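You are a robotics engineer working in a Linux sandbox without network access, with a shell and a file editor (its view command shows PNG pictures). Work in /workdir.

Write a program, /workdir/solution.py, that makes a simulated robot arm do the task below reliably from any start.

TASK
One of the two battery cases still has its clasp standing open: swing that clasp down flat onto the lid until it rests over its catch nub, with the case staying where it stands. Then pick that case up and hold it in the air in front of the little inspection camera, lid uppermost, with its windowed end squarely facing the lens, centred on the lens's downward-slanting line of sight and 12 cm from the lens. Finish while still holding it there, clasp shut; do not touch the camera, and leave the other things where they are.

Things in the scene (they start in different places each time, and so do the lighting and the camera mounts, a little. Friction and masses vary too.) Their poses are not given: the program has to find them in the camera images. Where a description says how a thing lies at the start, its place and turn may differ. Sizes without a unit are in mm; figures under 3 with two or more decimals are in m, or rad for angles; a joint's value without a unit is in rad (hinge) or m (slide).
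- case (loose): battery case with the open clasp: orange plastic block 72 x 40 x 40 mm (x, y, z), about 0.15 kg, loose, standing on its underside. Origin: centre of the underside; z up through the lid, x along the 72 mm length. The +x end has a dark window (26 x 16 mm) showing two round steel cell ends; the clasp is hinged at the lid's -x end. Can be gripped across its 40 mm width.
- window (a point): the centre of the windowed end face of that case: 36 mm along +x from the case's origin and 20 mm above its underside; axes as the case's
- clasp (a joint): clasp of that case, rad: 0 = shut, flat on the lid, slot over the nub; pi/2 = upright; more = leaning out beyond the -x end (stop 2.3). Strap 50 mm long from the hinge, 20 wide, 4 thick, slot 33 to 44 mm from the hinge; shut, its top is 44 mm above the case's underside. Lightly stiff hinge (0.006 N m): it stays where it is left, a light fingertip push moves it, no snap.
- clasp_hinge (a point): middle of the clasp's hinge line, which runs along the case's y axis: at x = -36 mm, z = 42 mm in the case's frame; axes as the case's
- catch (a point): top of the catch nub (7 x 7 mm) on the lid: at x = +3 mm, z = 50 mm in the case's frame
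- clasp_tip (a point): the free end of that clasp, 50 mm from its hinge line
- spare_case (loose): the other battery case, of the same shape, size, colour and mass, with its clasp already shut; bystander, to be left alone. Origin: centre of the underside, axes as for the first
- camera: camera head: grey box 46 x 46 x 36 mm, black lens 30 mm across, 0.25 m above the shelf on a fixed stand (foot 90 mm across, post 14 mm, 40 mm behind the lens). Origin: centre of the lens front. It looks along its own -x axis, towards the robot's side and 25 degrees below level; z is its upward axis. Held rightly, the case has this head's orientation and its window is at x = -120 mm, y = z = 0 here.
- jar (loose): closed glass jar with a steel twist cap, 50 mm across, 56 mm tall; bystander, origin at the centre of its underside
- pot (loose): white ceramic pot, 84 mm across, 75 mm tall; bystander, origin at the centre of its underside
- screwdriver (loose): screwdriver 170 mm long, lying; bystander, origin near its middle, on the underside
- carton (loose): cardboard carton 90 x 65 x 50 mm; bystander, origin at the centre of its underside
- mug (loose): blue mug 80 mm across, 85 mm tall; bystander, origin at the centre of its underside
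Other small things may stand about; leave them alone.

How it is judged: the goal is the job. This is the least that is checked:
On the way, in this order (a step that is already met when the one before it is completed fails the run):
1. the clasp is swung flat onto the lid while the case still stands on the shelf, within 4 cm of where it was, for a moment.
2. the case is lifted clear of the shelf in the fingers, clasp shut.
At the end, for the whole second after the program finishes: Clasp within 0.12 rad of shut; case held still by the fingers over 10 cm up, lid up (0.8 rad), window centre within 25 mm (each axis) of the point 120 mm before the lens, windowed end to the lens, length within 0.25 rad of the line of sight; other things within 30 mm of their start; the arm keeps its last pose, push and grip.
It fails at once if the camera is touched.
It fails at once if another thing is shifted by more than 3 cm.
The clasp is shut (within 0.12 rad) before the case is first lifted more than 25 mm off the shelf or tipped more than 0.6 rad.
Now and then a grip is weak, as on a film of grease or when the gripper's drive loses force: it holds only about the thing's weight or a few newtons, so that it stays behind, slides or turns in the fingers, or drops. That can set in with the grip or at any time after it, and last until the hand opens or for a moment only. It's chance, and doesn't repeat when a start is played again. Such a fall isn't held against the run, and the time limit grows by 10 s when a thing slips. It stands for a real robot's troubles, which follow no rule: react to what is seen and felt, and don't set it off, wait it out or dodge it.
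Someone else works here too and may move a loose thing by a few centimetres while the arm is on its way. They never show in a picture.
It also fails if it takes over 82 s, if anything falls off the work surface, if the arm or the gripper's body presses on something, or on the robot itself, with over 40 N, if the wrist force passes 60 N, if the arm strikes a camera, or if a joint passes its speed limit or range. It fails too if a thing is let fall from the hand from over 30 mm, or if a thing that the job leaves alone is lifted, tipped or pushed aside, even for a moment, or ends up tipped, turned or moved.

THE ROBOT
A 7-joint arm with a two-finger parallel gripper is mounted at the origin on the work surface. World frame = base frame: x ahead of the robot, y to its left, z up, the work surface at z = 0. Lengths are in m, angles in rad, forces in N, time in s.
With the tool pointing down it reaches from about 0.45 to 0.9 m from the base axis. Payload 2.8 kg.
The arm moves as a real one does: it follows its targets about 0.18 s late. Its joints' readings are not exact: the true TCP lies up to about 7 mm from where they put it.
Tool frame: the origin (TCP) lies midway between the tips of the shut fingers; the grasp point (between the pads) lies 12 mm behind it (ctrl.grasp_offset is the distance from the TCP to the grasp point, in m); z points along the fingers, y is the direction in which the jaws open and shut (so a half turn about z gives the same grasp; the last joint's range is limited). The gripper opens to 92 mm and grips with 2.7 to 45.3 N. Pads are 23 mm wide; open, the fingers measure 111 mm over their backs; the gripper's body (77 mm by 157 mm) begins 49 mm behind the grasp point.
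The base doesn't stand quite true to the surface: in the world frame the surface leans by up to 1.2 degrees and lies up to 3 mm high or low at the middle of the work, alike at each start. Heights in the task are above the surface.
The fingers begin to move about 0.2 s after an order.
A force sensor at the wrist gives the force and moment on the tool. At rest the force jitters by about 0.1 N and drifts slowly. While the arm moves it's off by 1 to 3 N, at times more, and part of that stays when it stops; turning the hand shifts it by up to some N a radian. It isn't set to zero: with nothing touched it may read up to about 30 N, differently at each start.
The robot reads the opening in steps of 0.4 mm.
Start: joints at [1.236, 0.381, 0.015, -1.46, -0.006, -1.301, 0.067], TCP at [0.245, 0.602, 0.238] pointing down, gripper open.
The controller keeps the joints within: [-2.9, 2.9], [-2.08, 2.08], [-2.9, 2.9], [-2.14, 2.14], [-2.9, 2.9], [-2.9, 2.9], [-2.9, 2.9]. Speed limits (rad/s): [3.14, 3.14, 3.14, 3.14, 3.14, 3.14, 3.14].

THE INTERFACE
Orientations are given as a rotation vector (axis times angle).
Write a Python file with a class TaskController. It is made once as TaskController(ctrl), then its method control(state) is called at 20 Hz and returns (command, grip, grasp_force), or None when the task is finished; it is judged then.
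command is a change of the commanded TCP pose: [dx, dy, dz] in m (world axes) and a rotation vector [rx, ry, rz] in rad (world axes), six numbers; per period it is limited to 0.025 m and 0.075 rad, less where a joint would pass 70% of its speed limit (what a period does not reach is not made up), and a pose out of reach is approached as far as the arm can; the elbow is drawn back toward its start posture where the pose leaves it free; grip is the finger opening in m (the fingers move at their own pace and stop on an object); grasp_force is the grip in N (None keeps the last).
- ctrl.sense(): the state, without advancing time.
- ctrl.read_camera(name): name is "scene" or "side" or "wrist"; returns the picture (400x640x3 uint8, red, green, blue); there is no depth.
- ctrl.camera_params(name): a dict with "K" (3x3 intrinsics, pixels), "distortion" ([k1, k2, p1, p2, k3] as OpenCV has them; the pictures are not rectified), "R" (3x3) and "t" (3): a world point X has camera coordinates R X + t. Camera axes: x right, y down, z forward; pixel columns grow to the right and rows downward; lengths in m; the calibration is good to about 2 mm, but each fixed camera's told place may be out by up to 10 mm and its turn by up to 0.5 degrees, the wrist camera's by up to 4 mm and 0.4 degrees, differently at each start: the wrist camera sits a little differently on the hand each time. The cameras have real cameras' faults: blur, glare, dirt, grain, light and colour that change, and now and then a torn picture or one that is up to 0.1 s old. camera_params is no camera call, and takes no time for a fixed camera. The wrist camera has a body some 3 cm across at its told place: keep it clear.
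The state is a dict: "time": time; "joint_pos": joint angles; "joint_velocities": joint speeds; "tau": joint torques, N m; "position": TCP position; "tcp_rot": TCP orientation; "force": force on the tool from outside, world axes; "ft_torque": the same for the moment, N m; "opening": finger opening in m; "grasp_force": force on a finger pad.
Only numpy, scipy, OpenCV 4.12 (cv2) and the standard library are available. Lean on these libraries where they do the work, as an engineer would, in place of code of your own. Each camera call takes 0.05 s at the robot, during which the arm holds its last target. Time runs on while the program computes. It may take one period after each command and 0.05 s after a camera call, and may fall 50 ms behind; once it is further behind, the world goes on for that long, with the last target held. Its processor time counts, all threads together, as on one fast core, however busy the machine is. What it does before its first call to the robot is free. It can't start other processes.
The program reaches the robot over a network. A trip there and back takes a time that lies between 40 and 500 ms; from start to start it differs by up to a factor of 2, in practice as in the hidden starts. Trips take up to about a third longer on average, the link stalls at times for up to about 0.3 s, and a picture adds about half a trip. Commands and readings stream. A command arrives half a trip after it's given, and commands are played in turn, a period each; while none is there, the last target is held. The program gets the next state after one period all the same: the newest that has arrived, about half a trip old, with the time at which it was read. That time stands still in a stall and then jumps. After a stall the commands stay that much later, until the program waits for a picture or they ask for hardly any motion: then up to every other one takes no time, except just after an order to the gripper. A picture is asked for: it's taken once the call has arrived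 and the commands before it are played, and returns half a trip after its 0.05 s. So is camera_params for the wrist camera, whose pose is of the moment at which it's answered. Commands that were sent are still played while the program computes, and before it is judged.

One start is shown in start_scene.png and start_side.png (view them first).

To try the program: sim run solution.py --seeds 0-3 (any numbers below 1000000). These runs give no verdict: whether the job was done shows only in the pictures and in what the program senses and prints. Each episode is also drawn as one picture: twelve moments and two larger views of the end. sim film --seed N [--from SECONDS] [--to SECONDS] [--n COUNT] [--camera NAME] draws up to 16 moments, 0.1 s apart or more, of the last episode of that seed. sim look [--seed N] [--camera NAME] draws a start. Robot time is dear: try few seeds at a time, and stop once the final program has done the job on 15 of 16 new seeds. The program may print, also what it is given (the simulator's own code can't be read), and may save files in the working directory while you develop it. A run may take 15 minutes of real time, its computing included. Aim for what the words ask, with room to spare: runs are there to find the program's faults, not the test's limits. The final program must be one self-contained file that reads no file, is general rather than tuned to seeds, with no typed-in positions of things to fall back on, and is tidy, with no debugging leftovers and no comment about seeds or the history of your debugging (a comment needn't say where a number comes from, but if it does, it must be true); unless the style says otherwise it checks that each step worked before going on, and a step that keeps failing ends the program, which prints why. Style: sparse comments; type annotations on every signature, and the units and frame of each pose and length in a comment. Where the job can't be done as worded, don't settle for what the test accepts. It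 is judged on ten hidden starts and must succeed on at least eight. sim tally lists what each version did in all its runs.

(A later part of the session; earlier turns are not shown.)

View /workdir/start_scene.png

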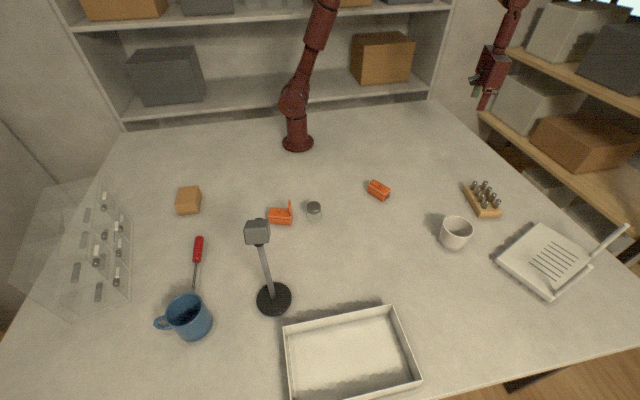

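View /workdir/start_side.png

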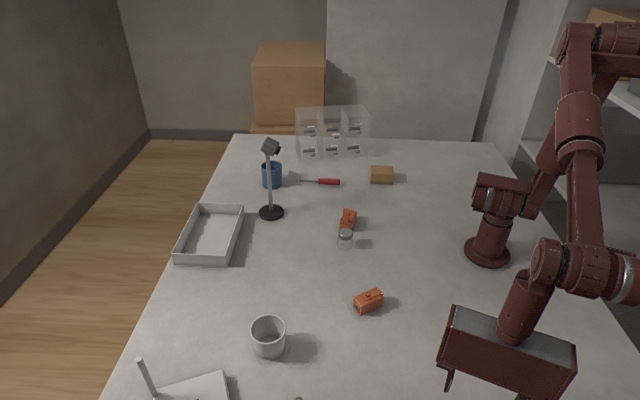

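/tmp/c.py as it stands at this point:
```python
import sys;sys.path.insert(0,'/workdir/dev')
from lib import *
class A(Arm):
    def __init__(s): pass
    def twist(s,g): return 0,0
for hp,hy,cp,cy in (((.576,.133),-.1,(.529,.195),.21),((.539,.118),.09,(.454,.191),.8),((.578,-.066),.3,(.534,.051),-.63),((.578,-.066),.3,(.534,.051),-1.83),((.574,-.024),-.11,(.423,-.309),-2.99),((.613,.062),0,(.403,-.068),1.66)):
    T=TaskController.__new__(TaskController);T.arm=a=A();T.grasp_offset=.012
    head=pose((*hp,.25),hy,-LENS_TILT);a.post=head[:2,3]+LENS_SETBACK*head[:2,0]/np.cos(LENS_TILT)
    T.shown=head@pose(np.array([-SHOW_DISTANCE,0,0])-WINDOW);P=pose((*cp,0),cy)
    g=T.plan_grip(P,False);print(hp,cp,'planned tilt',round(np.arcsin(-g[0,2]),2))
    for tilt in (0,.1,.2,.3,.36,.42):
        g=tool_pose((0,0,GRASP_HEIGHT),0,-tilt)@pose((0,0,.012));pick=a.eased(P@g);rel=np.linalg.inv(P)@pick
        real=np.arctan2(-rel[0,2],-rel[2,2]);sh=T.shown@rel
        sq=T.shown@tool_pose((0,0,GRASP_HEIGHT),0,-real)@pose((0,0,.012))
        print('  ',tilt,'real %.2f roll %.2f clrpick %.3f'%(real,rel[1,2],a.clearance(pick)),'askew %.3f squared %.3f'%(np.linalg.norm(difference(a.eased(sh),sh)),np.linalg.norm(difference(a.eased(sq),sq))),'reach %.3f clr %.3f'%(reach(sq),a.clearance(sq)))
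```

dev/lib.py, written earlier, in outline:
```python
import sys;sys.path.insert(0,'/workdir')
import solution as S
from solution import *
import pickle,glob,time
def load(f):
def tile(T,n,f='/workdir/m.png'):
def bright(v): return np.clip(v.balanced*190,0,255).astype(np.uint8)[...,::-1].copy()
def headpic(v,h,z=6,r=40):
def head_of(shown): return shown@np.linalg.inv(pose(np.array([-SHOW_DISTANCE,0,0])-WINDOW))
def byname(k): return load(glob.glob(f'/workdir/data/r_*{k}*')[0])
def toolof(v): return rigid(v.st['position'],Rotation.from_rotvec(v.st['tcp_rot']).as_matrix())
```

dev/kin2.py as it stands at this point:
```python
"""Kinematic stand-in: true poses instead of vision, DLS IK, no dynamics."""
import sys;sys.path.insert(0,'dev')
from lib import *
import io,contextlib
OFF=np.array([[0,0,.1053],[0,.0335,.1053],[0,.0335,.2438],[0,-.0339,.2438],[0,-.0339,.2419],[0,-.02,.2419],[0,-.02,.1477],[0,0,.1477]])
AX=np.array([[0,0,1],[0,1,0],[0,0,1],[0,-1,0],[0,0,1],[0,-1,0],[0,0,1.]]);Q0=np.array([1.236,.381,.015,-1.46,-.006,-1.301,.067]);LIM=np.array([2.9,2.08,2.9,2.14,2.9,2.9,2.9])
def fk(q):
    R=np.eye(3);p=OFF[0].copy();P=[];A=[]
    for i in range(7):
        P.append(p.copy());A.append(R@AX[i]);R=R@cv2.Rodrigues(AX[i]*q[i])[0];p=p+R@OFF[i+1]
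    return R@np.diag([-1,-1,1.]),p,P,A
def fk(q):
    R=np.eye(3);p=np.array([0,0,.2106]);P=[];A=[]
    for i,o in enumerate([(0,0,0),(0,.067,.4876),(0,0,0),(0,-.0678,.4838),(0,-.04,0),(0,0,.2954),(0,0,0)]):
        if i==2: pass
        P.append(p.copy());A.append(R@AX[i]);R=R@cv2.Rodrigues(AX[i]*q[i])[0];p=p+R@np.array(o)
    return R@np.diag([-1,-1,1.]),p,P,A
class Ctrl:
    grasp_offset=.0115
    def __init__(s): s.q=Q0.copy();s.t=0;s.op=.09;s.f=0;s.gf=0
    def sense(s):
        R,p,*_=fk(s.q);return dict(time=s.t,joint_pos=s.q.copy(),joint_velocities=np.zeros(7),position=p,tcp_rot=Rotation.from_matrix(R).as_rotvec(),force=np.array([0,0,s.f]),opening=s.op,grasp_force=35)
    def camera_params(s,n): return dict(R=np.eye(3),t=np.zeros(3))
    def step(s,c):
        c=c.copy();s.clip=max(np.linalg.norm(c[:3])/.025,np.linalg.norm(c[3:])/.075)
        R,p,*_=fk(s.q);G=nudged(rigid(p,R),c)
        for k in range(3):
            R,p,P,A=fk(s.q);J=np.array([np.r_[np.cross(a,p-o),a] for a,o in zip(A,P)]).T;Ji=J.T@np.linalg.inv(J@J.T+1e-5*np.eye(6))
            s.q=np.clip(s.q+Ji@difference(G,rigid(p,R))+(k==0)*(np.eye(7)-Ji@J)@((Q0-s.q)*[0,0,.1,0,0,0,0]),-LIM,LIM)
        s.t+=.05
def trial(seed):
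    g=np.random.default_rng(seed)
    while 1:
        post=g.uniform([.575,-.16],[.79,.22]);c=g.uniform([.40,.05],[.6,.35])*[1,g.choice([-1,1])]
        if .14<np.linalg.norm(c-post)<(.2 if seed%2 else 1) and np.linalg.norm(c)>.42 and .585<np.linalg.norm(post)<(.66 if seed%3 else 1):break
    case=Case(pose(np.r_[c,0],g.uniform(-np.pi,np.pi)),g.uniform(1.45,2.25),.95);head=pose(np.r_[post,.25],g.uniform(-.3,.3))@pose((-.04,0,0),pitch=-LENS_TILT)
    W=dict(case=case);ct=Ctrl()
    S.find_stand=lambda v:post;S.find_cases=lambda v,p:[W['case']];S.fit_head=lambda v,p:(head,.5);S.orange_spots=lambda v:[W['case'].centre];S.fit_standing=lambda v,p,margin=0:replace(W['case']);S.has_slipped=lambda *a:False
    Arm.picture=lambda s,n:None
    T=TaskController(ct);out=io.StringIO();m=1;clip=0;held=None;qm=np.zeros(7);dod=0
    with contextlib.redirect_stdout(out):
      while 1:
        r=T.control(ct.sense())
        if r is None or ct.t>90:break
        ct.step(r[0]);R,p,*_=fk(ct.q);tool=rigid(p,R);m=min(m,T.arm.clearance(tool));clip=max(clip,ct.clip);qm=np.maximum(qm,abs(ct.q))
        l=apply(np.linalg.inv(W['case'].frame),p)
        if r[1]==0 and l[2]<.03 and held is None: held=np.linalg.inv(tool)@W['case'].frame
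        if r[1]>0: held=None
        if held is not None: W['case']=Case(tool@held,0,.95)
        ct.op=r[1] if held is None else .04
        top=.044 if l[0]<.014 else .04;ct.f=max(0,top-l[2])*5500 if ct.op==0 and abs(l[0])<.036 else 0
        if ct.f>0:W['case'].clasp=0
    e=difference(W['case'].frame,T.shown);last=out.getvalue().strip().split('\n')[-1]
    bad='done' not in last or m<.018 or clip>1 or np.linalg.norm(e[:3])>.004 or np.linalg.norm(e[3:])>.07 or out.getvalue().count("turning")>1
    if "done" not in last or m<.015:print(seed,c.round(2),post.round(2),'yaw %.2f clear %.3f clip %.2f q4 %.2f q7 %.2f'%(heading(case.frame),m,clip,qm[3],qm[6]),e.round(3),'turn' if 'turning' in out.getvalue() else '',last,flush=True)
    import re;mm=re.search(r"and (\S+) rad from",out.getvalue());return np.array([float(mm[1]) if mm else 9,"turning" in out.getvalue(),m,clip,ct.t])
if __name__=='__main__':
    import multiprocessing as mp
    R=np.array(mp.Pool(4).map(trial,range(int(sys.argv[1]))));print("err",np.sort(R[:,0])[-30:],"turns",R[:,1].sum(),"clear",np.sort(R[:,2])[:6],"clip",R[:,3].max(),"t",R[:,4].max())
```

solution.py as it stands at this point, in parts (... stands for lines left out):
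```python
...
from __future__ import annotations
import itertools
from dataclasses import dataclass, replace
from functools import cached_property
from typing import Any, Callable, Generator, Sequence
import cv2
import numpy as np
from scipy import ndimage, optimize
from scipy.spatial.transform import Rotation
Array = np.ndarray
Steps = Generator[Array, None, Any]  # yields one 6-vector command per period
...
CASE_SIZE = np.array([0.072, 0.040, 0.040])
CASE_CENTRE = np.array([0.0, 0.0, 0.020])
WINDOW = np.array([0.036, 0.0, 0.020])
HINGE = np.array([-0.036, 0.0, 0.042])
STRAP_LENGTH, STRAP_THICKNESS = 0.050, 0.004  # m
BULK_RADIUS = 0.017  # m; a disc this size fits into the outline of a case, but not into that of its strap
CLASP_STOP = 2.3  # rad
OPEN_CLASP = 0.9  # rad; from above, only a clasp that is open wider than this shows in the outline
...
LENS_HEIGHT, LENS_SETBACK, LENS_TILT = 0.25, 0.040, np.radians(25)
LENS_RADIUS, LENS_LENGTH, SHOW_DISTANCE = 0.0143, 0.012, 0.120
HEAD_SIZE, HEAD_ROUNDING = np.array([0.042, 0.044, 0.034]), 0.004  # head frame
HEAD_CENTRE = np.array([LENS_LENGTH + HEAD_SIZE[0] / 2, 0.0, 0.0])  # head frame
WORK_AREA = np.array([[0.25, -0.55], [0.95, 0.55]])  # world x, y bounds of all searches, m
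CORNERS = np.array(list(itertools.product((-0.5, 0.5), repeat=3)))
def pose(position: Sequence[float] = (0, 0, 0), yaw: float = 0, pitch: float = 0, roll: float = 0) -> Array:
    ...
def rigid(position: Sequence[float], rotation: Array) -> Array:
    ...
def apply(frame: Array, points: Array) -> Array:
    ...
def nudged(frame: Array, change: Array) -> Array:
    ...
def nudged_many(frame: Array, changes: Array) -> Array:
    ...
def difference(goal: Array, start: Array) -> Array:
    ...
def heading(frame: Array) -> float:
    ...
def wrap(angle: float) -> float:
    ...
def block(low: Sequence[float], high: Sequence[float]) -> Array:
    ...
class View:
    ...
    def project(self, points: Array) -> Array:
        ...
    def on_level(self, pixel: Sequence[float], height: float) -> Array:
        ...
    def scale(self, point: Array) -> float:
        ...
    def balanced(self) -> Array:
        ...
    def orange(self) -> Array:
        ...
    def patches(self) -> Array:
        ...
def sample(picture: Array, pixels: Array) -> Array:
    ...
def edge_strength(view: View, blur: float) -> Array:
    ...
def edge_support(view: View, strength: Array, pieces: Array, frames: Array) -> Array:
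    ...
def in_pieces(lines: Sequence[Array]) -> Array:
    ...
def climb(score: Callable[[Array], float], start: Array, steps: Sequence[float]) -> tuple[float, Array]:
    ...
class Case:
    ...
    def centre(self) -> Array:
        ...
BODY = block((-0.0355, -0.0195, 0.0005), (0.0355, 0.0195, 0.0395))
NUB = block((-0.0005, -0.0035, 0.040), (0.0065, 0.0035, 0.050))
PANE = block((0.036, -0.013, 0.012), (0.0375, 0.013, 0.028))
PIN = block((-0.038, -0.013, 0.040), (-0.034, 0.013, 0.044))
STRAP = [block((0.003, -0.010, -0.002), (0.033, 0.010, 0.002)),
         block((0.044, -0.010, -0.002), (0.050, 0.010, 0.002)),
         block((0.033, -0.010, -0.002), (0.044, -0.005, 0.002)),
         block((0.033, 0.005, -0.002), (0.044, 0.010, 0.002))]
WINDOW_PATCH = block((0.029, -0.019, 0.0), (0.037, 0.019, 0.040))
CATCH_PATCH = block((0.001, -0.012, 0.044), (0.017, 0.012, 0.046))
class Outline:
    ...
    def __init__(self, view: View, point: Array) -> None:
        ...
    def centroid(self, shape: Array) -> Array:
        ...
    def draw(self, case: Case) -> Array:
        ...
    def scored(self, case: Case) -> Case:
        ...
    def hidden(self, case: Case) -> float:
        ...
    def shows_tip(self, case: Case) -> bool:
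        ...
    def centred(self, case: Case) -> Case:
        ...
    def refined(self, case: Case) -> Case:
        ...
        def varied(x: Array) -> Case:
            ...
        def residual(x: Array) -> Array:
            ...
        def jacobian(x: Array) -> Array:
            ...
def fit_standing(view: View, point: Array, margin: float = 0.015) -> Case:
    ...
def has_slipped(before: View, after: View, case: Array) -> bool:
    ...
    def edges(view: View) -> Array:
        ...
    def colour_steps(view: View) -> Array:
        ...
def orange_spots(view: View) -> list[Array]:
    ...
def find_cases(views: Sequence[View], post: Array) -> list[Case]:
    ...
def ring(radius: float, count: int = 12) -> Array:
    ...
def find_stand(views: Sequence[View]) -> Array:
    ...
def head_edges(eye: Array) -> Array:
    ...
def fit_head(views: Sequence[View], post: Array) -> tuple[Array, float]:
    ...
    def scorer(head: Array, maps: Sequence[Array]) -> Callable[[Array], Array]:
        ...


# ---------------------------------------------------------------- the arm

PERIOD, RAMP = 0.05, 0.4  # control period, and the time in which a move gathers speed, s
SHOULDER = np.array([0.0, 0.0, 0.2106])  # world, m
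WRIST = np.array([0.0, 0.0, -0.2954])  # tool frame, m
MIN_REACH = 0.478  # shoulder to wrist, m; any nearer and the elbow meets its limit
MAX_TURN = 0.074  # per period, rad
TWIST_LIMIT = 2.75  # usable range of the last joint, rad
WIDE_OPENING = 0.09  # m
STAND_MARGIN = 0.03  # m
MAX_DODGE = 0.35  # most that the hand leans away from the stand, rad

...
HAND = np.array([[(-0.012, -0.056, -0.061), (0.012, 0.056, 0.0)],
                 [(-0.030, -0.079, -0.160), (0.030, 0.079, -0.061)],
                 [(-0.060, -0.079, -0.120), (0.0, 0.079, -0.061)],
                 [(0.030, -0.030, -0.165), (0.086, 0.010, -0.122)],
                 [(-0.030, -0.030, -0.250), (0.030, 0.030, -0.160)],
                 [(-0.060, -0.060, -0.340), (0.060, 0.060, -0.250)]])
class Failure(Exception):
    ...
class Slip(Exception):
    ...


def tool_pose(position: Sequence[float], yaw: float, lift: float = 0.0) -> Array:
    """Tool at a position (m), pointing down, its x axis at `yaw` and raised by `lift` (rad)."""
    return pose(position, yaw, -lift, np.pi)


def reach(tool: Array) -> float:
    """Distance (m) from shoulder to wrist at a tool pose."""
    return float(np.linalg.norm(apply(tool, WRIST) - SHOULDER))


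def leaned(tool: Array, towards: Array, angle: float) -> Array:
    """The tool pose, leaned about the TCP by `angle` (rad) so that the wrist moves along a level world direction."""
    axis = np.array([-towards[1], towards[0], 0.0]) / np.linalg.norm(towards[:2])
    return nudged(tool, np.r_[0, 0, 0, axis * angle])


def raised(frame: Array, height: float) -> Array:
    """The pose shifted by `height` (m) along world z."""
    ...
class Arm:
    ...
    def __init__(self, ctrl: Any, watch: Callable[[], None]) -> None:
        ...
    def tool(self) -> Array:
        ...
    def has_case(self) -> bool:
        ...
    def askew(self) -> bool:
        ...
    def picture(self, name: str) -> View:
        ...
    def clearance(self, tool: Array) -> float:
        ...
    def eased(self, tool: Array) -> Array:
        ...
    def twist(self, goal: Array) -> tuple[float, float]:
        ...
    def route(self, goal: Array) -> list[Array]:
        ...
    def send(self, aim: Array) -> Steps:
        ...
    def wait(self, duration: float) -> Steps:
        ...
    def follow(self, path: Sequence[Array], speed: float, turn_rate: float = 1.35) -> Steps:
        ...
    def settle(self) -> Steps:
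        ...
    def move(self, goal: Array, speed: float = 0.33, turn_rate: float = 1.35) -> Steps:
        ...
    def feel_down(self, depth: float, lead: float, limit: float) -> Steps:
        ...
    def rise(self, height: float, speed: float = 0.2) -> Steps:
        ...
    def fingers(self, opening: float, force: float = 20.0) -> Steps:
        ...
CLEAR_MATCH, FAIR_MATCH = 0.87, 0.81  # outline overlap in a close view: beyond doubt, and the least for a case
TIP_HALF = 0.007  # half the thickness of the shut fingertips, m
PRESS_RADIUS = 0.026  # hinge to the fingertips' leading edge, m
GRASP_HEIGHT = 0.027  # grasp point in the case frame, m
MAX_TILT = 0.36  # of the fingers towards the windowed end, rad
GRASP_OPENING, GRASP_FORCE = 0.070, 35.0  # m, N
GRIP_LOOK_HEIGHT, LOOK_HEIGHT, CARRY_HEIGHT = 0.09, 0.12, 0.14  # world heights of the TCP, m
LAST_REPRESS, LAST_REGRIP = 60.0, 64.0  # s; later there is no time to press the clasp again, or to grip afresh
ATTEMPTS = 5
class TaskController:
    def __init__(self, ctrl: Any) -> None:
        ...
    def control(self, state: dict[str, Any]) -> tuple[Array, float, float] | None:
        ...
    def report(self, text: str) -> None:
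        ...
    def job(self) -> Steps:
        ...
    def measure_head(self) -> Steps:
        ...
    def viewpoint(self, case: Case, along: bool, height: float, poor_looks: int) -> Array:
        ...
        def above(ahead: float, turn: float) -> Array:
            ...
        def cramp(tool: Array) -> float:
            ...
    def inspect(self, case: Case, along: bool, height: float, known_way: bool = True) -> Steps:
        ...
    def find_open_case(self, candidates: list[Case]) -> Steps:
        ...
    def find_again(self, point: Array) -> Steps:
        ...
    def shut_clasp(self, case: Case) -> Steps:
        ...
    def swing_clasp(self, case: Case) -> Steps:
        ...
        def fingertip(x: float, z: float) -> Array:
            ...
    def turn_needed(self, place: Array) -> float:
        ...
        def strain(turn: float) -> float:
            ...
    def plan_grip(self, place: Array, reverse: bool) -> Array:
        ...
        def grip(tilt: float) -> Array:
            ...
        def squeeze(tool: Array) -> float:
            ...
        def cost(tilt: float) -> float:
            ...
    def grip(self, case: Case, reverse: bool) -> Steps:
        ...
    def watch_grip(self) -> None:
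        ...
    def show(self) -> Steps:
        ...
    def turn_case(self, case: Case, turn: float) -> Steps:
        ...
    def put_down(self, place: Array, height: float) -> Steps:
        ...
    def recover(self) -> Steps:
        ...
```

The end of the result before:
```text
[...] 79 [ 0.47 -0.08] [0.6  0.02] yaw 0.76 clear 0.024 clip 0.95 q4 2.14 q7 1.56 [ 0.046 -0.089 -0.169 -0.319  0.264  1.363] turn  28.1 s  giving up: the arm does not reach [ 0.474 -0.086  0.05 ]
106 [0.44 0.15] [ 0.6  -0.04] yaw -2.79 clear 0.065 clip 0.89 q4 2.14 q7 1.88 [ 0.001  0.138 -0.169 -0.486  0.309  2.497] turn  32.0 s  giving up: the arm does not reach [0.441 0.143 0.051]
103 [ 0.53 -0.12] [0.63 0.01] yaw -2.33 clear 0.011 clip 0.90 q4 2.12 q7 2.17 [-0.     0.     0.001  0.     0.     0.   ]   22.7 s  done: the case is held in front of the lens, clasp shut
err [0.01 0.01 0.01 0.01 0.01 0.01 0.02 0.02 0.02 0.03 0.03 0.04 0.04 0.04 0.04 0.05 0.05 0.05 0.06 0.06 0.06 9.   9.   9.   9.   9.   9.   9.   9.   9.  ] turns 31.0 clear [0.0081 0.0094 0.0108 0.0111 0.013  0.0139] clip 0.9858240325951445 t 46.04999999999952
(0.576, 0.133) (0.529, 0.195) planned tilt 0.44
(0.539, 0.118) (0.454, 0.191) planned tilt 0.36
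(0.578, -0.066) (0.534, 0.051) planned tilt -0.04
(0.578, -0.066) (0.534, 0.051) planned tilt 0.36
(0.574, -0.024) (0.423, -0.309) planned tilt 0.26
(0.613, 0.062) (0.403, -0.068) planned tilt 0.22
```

```bash
cd /workdir && cat > /tmp/d.py <<'E'
import sys;sys.path.insert(0,'/workdir/dev')
from kin2 import *
import kin2
os_=Arm.settle
def settle(s):
    r=yield from os_(s)
    if not r: print('   miss',difference(s.target,s.tool).round(3),'q',s.state['joint_pos'].round(2),'reach t %.3f aim %.3f tool %.3f'%(reach(s.target),reach(s.aim),reach(s.tool)),'pos',s.target[:3,3].round(3),'z',s.target[:3,2].round(2),'t %.1f'%s.state['time'],file=sys.stderr)
    return r
Arm.settle=settle
for k in (28,58,30,12,91,79,106): trial(k);sys.stdout.flush()
E
python /tmp/d.py 2>&1
```

```text
   miss [-0.01  -0.008 -0.007 -0.013  0.016 -0.002] q [ 0.71  0.27  0.01 -2.14 -0.54 -0.83 -1.66] reach t 0.478 aim 0.414 tool 0.487 pos [0.433 0.191 0.051] z [ 0.22 -0.3  -0.93] t 17.3
   miss [-0.009 -0.008 -0.007 -0.014  0.015  0.   ] q [ 0.71  0.27  0.01 -2.14 -0.53 -0.83 -1.66] reach t 0.478 aim 0.414 tool 0.487 pos [0.433 0.191 0.051] z [ 0.22 -0.3  -0.93] t 19.3
   miss [-0.009 -0.008 -0.007 -0.014  0.015  0.   ] q [ 0.71  0.27  0.01 -2.14 -0.53 -0.83 -1.66] reach t 0.478 aim 0.414 tool 0.487 pos [0.433 0.191 0.051] z [ 0.22 -0.3  -0.93] t 21.3
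28 [0.43 0.19] [ 0.59 -0.03] yaw 2.73 clear 0.075 clip 0.87 q4 2.14 q7 2.22 [ 0.002  0.269 -0.166 -0.566  0.042  2.411]   21.3 s  giving up: the arm does not reach [0.433 0.191 0.051]
   miss [-0.01  -0.008 -0.007 -0.013  0.014 -0.002] q [ 0.74  0.27  0.01 -2.14 -0.54 -0.81 -1.56] reach t 0.478 aim 0.430 tool 0.487 pos [0.432 0.206 0.051] z [ 0.24 -0.29 -0.93] t 17.6
   miss [-0.01  -0.009 -0.007 -0.014  0.015  0.   ] q [ 0.74  0.27  0.01 -2.14 -0.54 -0.81 -1.55] reach t 0.478 aim 0.430 tool 0.487 pos [0.432 0.206 0.051] z [ 0.24 -0.29 -0.93] t 19.6
   miss [-0.01  -0.009 -0.007 -0.014  0.015  0.   ] q [ 0.74  0.27  0.01 -2.14 -0.54 -0.81 -1.55] reach t 0.478 aim 0.430 tool 0.487 pos [0.432 0.206 0.051] z [ 0.24 -0.29 -0.93] t 21.6
58 [0.43 0.21] [ 0.61 -0.04] yaw 2.67 clear 0.089 clip 0.87 q4 2.14 q7 2.13 [-0.006  0.228 -0.166 -0.589  0.185  2.748]   21.6 s  giving up: the arm does not reach [0.432 0.206 0.051]
   miss [-0.006  0.002 -0.004  0.003  0.01  -0.   ] q [-0.26  0.26  0.01 -2.14 -0.41 -0.77 -1.57] reach t 0.478 aim 0.456 tool 0.482 pos [ 0.419 -0.231  0.05 ] z [-0.06 -0.27 -0.96] t 24.0
   miss [-0.007  0.002 -0.004  0.003  0.011  0.   ] q [-0.26  0.25  0.01 -2.14 -0.41 -0.77 -1.57] reach t 0.478 aim 0.456 tool 0.483 pos [ 0.419 -0.231  0.05 ] z [-0.06 -0.27 -0.96] t 26.0
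   miss [-0.007  0.002 -0.004  0.003  0.011  0.   ] q [-0.27  0.25  0.01 -2.14 -0.41 -0.77 -1.57] reach t 0.478 aim 0.456 tool 0.483 pos [ 0.419 -0.231  0.05 ] z [-0.06 -0.27 -0.96] t 27.9
30 [ 0.42 -0.23] [0.63 0.  ] yaw 2.31 clear 0.089 clip 0.87 q4 2.14 q7 2.71 [-0.039 -0.271 -0.169 -0.32   0.389  1.811] turn  27.9 s  giving up: the arm does not reach [ 0.419 -0.231  0.05 ]
   miss [-0.009 -0.009 -0.012 -0.018  0.016 -0.   ] q [ 0.75  0.01  0.03 -2.13 -0.58 -0.79  1.39] reach t 0.482 aim 0.482 tool 0.492 pos [0.454 0.241 0.18 ] z [ 0.45 -0.1  -0.89] t 22.2
   miss [-0.006 -0.006 -0.008 -0.011  0.011  0.   ] q [ 0.76  0.02  0.02 -2.14 -0.58 -0.79  1.39] reach t 0.482 aim 0.482 tool 0.488 pos [0.454 0.241 0.18 ] z [ 0.45 -0.1  -0.89] t 24.2
   miss [-0.005 -0.005 -0.007 -0.01   0.01   0.   ] q [ 0.77  0.02  0.01 -2.14 -0.58 -0.79  1.39] reach t 0.482 aim 0.482 tool 0.488 pos [0.454 0.241 0.18 ] z [ 0.45 -0.1  -0.89] t 26.2
12 [0.44 0.1 ] [0.63 0.2 ] yaw -1.69 clear 0.046 clip 0.87 q4 2.14 q7 2.05 [ 0.005  0.006  0.008  0.054 -0.021  0.022]   26.2 s  giving up: the arm does not reach [0.454 0.241 0.18 ]
   miss [-0.007 -0.001 -0.006 -0.002  0.013 -0.001] q [ 0.1   0.11  0.02 -2.14 -0.35 -0.67 -1.77] reach t 0.478 aim 0.556 tool 0.484 pos [ 0.516 -0.039  0.12 ] z [ 0.26 -0.18 -0.95] t 7.7
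   miss [-0.007 -0.001 -0.006 -0.002  0.013  0.001] q [ 0.11  0.11  0.02 -2.13 -0.35 -0.67 -1.77] reach t 0.478 aim 0.556 tool 0.484 pos [ 0.516 -0.039  0.12 ] z [ 0.26 -0.18 -0.95] t 9.7
   miss [-0.007 -0.001 -0.006 -0.002  0.012  0.   ] q [ 0.11  0.11  0.01 -2.13 -0.35 -0.67 -1.77] reach t 0.478 aim 0.556 tool 0.483 pos [ 0.516 -0.039  0.12 ] z [ 0.26 -0.18 -0.95] t 11.7
91 [ 0.46 -0.06] [ 0.6 -0.1] yaw 0.57 clear 0.021 clip 0.91 q4 2.14 q7 1.90 [ 0.028  0.051 -0.166 -0.143  0.417  0.473]   11.7 s  giving up: the arm does not reach [ 0.516 -0.039  0.12 ]
   miss [-0.008 -0.001 -0.005 -0.001  0.013 -0.   ] q [ 0.08  0.26  0.   -2.14 -0.46 -0.77 -1.02] reach t 0.478 aim 0.488 tool 0.484 pos [ 0.474 -0.086  0.05 ] z [ 0.04 -0.3  -0.95] t 24.2
   miss [-0.009 -0.001 -0.005 -0.001  0.015 -0.   ] q [ 0.08  0.26  0.01 -2.14 -0.46 -0.77 -1.02] reach t 0.478 aim 0.488 tool 0.484 pos [ 0.474 -0.086  0.05 ] z [ 0.04 -0.3  -0.95] t 26.2
   miss [-0.009 -0.001 -0.005 -0.001  0.015 -0.   ] q [ 0.07  0.26  0.01 -2.14 -0.46 -0.77 -1.02] reach t 0.478 aim 0.488 tool 0.484 pos [ 0.474 -0.086  0.05 ] z [ 0.04 -0.3  -0.95] t 28.1
79 [ 0.47 -0.08] [0.6  0.02] yaw 0.76 clear 0.024 clip 0.95 q4 2.14 q7 1.56 [ 0.046 -0.089 -0.169 -0.319  0.264  1.363] turn  28.1 s  giving up: the arm does not reach [ 0.474 -0.086  0.05 ]
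   miss [-0.012 -0.007 -0.008 -0.012  0.019 -0.003] q [ 0.61  0.27  0.02 -2.14 -0.51 -0.85 -1.32] reach t 0.478 aim 0.449 tool 0.487 pos [0.441 0.143 0.051] z [ 0.15 -0.33 -0.93] t 28.1
   miss [-0.009 -0.007 -0.006 -0.011  0.015  0.   ] q [ 0.61  0.27  0.02 -2.14 -0.5  -0.85 -1.32] reach t 0.478 aim 0.449 tool 0.486 pos [0.441 0.143 0.051] z [ 0.15 -0.33 -0.93] t 30.1
   miss [-0.009 -0.007 -0.006 -0.011  0.015  0.   ] q [ 0.61  0.27  0.01 -2.14 -0.5  -0.85 -1.32] reach t 0.478 aim 0.449 tool 0.486 pos [0.441 0.143 0.051] z [ 0.15 -0.33 -0.93] t 32.0
106 [0.44 0.15] [ 0.6  -0.04] yaw -2.79 clear 0.065 clip 0.89 q4 2.14 q7 1.88 [ 0.001  0.138 -0.169 -0.486  0.309  2.497] turn  32.0 s  giving up: the arm does not reach [0.441 0.143 0.051]
```

```bash
cd /workdir && python - <<'E'
s=open('solution.py').read()
a=s[s.index('def reach(tool'):s.index('def leaned(')]
b='''def reach(tool: Array) -> float:
    """Distance (m) from shoulder to wrist at a tool pose, less what the wrist's offset takes in a sideways lean."""
    wrist = apply(tool, WRIST) - SHOULDER
    sideways = (wrist[0] * tool[1, 2] - wrist[1] * tool[0, 2]) / np.linalg.norm(wrist[:2])
    return float(np.linalg.norm(wrist) - WRIST_OFFSET * abs(sideways))


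'''
s=s.replace(a,b)
a='MIN_REACH = '
s=s.replace(a,"WRIST_OFFSET = 0.03  # m\n"+a,1)
open('solution.py','w').write(s)
E
export OMP_NUM_THREADS=1 OPENBLAS_NUM_THREADS=1; python dev/kin2.py 120; python dev/kin.py 80;python /tmp/c.py | grep planned
```

```text
9 [0.5  0.05] [0.62 0.13] yaw -1.78 clear 0.010 clip 0.88 q4 2.13 q7 1.90 [-0.    -0.     0.001  0.    -0.    -0.   ]   21.6 s  done: the case is held in front of the lens, clasp shut
11 [0.45 0.06] [0.59 0.07] yaw 0.35 clear 0.008 clip 0.88 q4 2.13 q7 1.53 [ 0.027 -0.029 -0.154 -0.054  0.427  0.445] turn  17.9 s  giving up: there is no clear way past the inspection camera
15 [0.47 0.19] [0.61 0.11] yaw 2.99 clear 0.013 clip 0.91 q4 2.11 q7 0.95 [ 0.032  0.109 -0.166 -0.614 -0.017  2.724]    5.6 s  giving up: the hand would come too near the inspection camera
45 [ 0.5  -0.11] [ 0.66 -0.15] yaw 3.09 clear 0.009 clip 0.91 q4 2.10 q7 2.33 [ 0.001  0.    -0.002  0.     0.     0.   ] turn  33.3 s  done: the case is held in front of the lens, clasp shut
103 [ 0.53 -0.12] [0.63 0.01] yaw -2.33 clear 0.011 clip 0.90 q4 2.12 q7 2.17 [-0.     0.     0.001  0.     0.     0.   ]   22.7 s  done: the case is held in front of the lens, clasp shut
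err [0.   0.   0.   0.   0.   0.   0.01 0.01 0.01 0.01 0.01 0.02 0.02 0.02 0.02 0.02 0.02 0.03 0.03 0.03 0.04 0.04 0.04 0.05 0.05 0.06 0.06 0.07 9.   9.  ] turns 33.0 clear [0.0075 0.0094 0.0102 0.0108 0.013  0.015 ] clip 0.9827045182538099 t 39.84999999999987
[0.245  0.6019 0.2383]
5 [0.45 0.17] [0.64 0.15] yaw -2.68 clear 0.030 clip 0.89 q4 2.13 q7 1.95 [ 0.001 -0.001 -0.002 -0.065 -0.013 -0.032] turn  33.2 s  done: the case is held in front of the lens, clasp shut
[ 1 15]
(0.576, 0.133) (0.529, 0.195) planned tilt 0.44
(0.539, 0.118) (0.454, 0.191) planned tilt 0.36
(0.578, -0.066) (0.534, 0.051) planned tilt -0.04
(0.578, -0.066) (0.534, 0.051) planned tilt 0.34
(0.574, -0.024) (0.423, -0.309) planned tilt 0.24
(0.613, 0.062) (0.403, -0.068) planned tilt 0.24
```

```bash
cd /workdir && sed -e 's/if .14<np.linalg.norm(c-post)<(.2 if seed%2 else 1)/if .11<np.linalg.norm(c-post)<.16/' -e 's/(.66 if seed%3 else 1)/1/' -e 's/or m<.015/or m<.006/' dev/kin2.py > dev/kin3.py; export OMP_NUM_THREADS=1 OPENBLAS_NUM_THREADS=1; python dev/kin3.py 100
```

```text
21 [ 0.58 -0.06] [ 0.7  -0.04] yaw -2.54 clear 0.007 clip 0.89 q4 2.05 q7 2.26 [ 0.05   0.024 -0.166  0.559  0.247 -2.707]    6.7 s  giving up: the hand would come too near the inspection camera
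14 [ 0.5  -0.09] [ 0.66 -0.08] yaw 3.11 clear 0.006 clip 0.90 q4 2.08 q7 1.52 [ 0.007 -0.06  -0.166  0.621 -0.1   -2.814]    6.3 s  giving up: the hand would come too near the inspection camera
15 [0.47 0.19] [0.61 0.11] yaw 2.99 clear 0.013 clip 0.91 q4 2.11 q7 0.95 [ 0.032  0.109 -0.166 -0.614 -0.017  2.724]    5.6 s  giving up: the hand would come too near the inspection camera
1 [ 0.59 -0.2 ] [ 0.63 -0.1 ] yaw 0.78 clear 0.005 clip 0.91 q4 2.07 q7 0.54 [ 0.132 -0.094 -0.166 -0.182  0.406  0.697]   12.8 s  giving up: the hand would come too near the inspection camera
24 [ 0.56 -0.2 ] [ 0.63 -0.08] yaw -1.83 clear 0.006 clip 0.85 q4 2.08 q7 0.54 [ 0.098 -0.085 -0.166  0.38   0.354 -1.984]    5.6 s  giving up: the hand would come too near the inspection camera
50 [0.6  0.06] [0.62 0.17] yaw -1.89 clear 0.018 clip 0.92 q4 2.06 q7 0.52 [ 0.146 -0.122 -0.166  0.417  0.278 -1.782]    4.8 s  giving up: the hand would come too near the inspection camera
52 [0.6  0.21] [0.66 0.08] yaw 0.13 clear 0.089 clip 0.65 q4 2.03 q7 0.49 [ 0.112  0.105 -0.166 -0.001  0.438  0.252]    3.4 s  giving up: there is no clear way past the inspection camera
32 [ 0.47 -0.16] [ 0.59 -0.1 ] yaw -2.85 clear 0.012 clip 0.88 q4 2.11 q7 1.02 [ 0.048 -0.039 -0.166  0.63   0.125 -2.881]    5.9 s  giving up: the hand would come too near the inspection camera
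40 [ 0.48 -0.09] [0.59 0.02] yaw -2.50 clear 0.009 clip 0.92 q4 2.11 q7 0.83 [ 0.061 -0.082 -0.166  0.548  0.238 -2.627]    5.6 s  giving up: the hand would come too near the inspection camera
54 [0.59 0.27] [0.67 0.2 ] yaw 2.89 clear 0.015 clip 0.96 q4 1.97 q7 0.73 [ 0.085  0.121 -0.166 -0.59  -0.002  2.572]    5.5 s  giving up: the hand would come too near the inspection camera
46 [0.56 0.2 ] [0.59 0.08] yaw 1.56 clear 0.006 clip 0.96 q4 2.11 q7 0.87 [ 0.135  0.124 -0.166 -0.34   0.343  1.535]    5.9 s  giving up: the hand would come too near the inspection camera
60 [0.45 0.16] [0.58 0.12] yaw 2.42 clear 0.005 clip 0.81 q4 2.12 q7 0.58 [ 0.031  0.09  -0.166 -0.518  0.113  2.096]    6.8 s  giving up: the hand would come too near the inspection camera
74 [0.59 0.21] [0.71 0.19] yaw 2.85 clear 0.017 clip 0.88 q4 1.89 q7 0.82 [ 0.049 -0.007 -0.166 -0.64   0.155  2.964]    5.4 s  giving up: the hand would come too near the inspection camera
91 [ 0.56 -0.07] [ 0.69 -0.08] yaw 2.71 clear 0.007 clip 0.89 q4 2.02 q7 1.39 [ 0.039  0.002 -0.166 -0.593  0.144  2.701]    6.2 s  giving up: the hand would come too near the inspection camera
92 [0.57 0.35] [0.59 0.2 ] yaw -0.17 clear 0.089 clip 0.63 q4 2.11 q7 0.56 [ 0.152  0.138 -0.166  0.052  0.433 -0.093]    3.0 s  giving up: there is no clear way past the inspection camera
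96 [0.52 0.08] [0.58 0.21] yaw -1.29 clear 0.006 clip 0.88 q4 2.11 q7 0.55 [ 0.109 -0.148 -0.166  0.294  0.358 -1.186]    4.9 s  giving up: the hand would come too near the inspection camera
90 [0.48 0.06] [0.6  0.07] yaw 2.33 clear 0.013 clip 0.85 q4 2.11 q7 0.70 [ 0.054  0.033 -0.166 -0.505  0.152  2.071]    5.1 s  giving up: the hand would come too near the inspection camera
err [0.02 0.02 0.02 0.02 0.02 0.03 0.04 0.05 0.05 0.06 0.06 0.07 0.08 9.   9.   9.   9.   9.   9.   9.   9.   9.   9.   9.   9.   9.   9.   9.   9.   9.  ] turns 33.0 clear [0.0051 0.0055 0.0055 0.0056 0.0058 0.006 ] clip 0.9860721976364817 t 44.049999999999635
```

```bash
cd /workdir && ls dev looks | head -40; grep -l "looks/" dev/* /tmp/*.py 2>/dev/null
```

```text
dev:
collect.py
dims.py
ends.py
fitfk.py
gain.py
kin.py
kin2.py
kin3.py
lib.py
mkset.py
p1.py
p2.py
probe.py
rough.py
syn.py
t1.py
t2.py
t3.py
t4.py
t5.py
t6.py
t7.py
trace.py
v_before_split.py
v_f1e2.py

looks:
s100.png
s101.png
s102.png
s103.png
s104.png
s105.png
s106.png
s107.png
s108.png
s109.png
s110.png
s111.png
```

```bash
cd /workdir && cat > /tmp/e.py <<'E'
import sys;sys.path.insert(0,'/workdir/dev')
from lib import *
V=load(-1)[0];v0=V[0]
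R=[]
for k in range(100,160):
    im=cv2.imread(f'looks/s{k}.png')[...,::-1]
    if k==100:print(im.shape)
    im=cv2.resize(im,(640,400)) if im.shape[:2]!=(400,640) else im.copy()
    v=View(im,v0.intrinsics,v0.camera,v0.usable);post=find_stand([v]);cs=find_cases([v],post)
    for c in [c for c in cs if c.match>.78][:2]:
        l=apply(np.linalg.inv(c.frame),np.r_[post,0]);R.append((k,np.hypot(*l[:2]),l[0],l[1],c.clasp,c.match))
R=np.array(R);print(len(R));print(R[R[:,1].argsort()][:22].round(3))
E
OMP_NUM_THREADS=1 python /tmp/e.py
```

```text
(400, 640, 3)
108
[[103.      0.123   0.12    0.026   0.      0.848]
 [154.      0.128   0.014  -0.127   0.      0.789]
 [112.      0.146  -0.129  -0.069   0.      0.855]
 [139.      0.153   0.137  -0.067   0.      0.867]
 [135.      0.159   0.03    0.156   0.      0.861]
 [120.      0.164   0.118   0.114   0.      0.856]
 [122.      0.169   0.163   0.047   0.      0.837]
 [159.      0.186  -0.153   0.105   2.276   0.783]
 [127.      0.189   0.116   0.15    0.      0.814]
 [113.      0.196  -0.16    0.113   2.3     0.821]
 [136.      0.199  -0.198  -0.011   1.75    0.824]
 [147.      0.201  -0.197   0.035   1.385   0.868]
 [111.      0.218   0.209   0.062   1.638   0.834]
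 [149.      0.222   0.21   -0.072   0.      0.849]
 [136.      0.223   0.19   -0.116   0.      0.821]
 [104.      0.224   0.22    0.045   2.04    0.848]
 [104.      0.226  -0.185  -0.129   2.28    0.907]
 [152.      0.23   -0.227  -0.037   2.3     0.86 ]
 [133.      0.234  -0.213  -0.097   2.28    0.883]
 [146.      0.242  -0.123   0.209   0.      0.793]
 [155.      0.249   0.189  -0.162   0.      0.848]
 [148.      0.254  -0.239  -0.085   2.241   0.866]]
```

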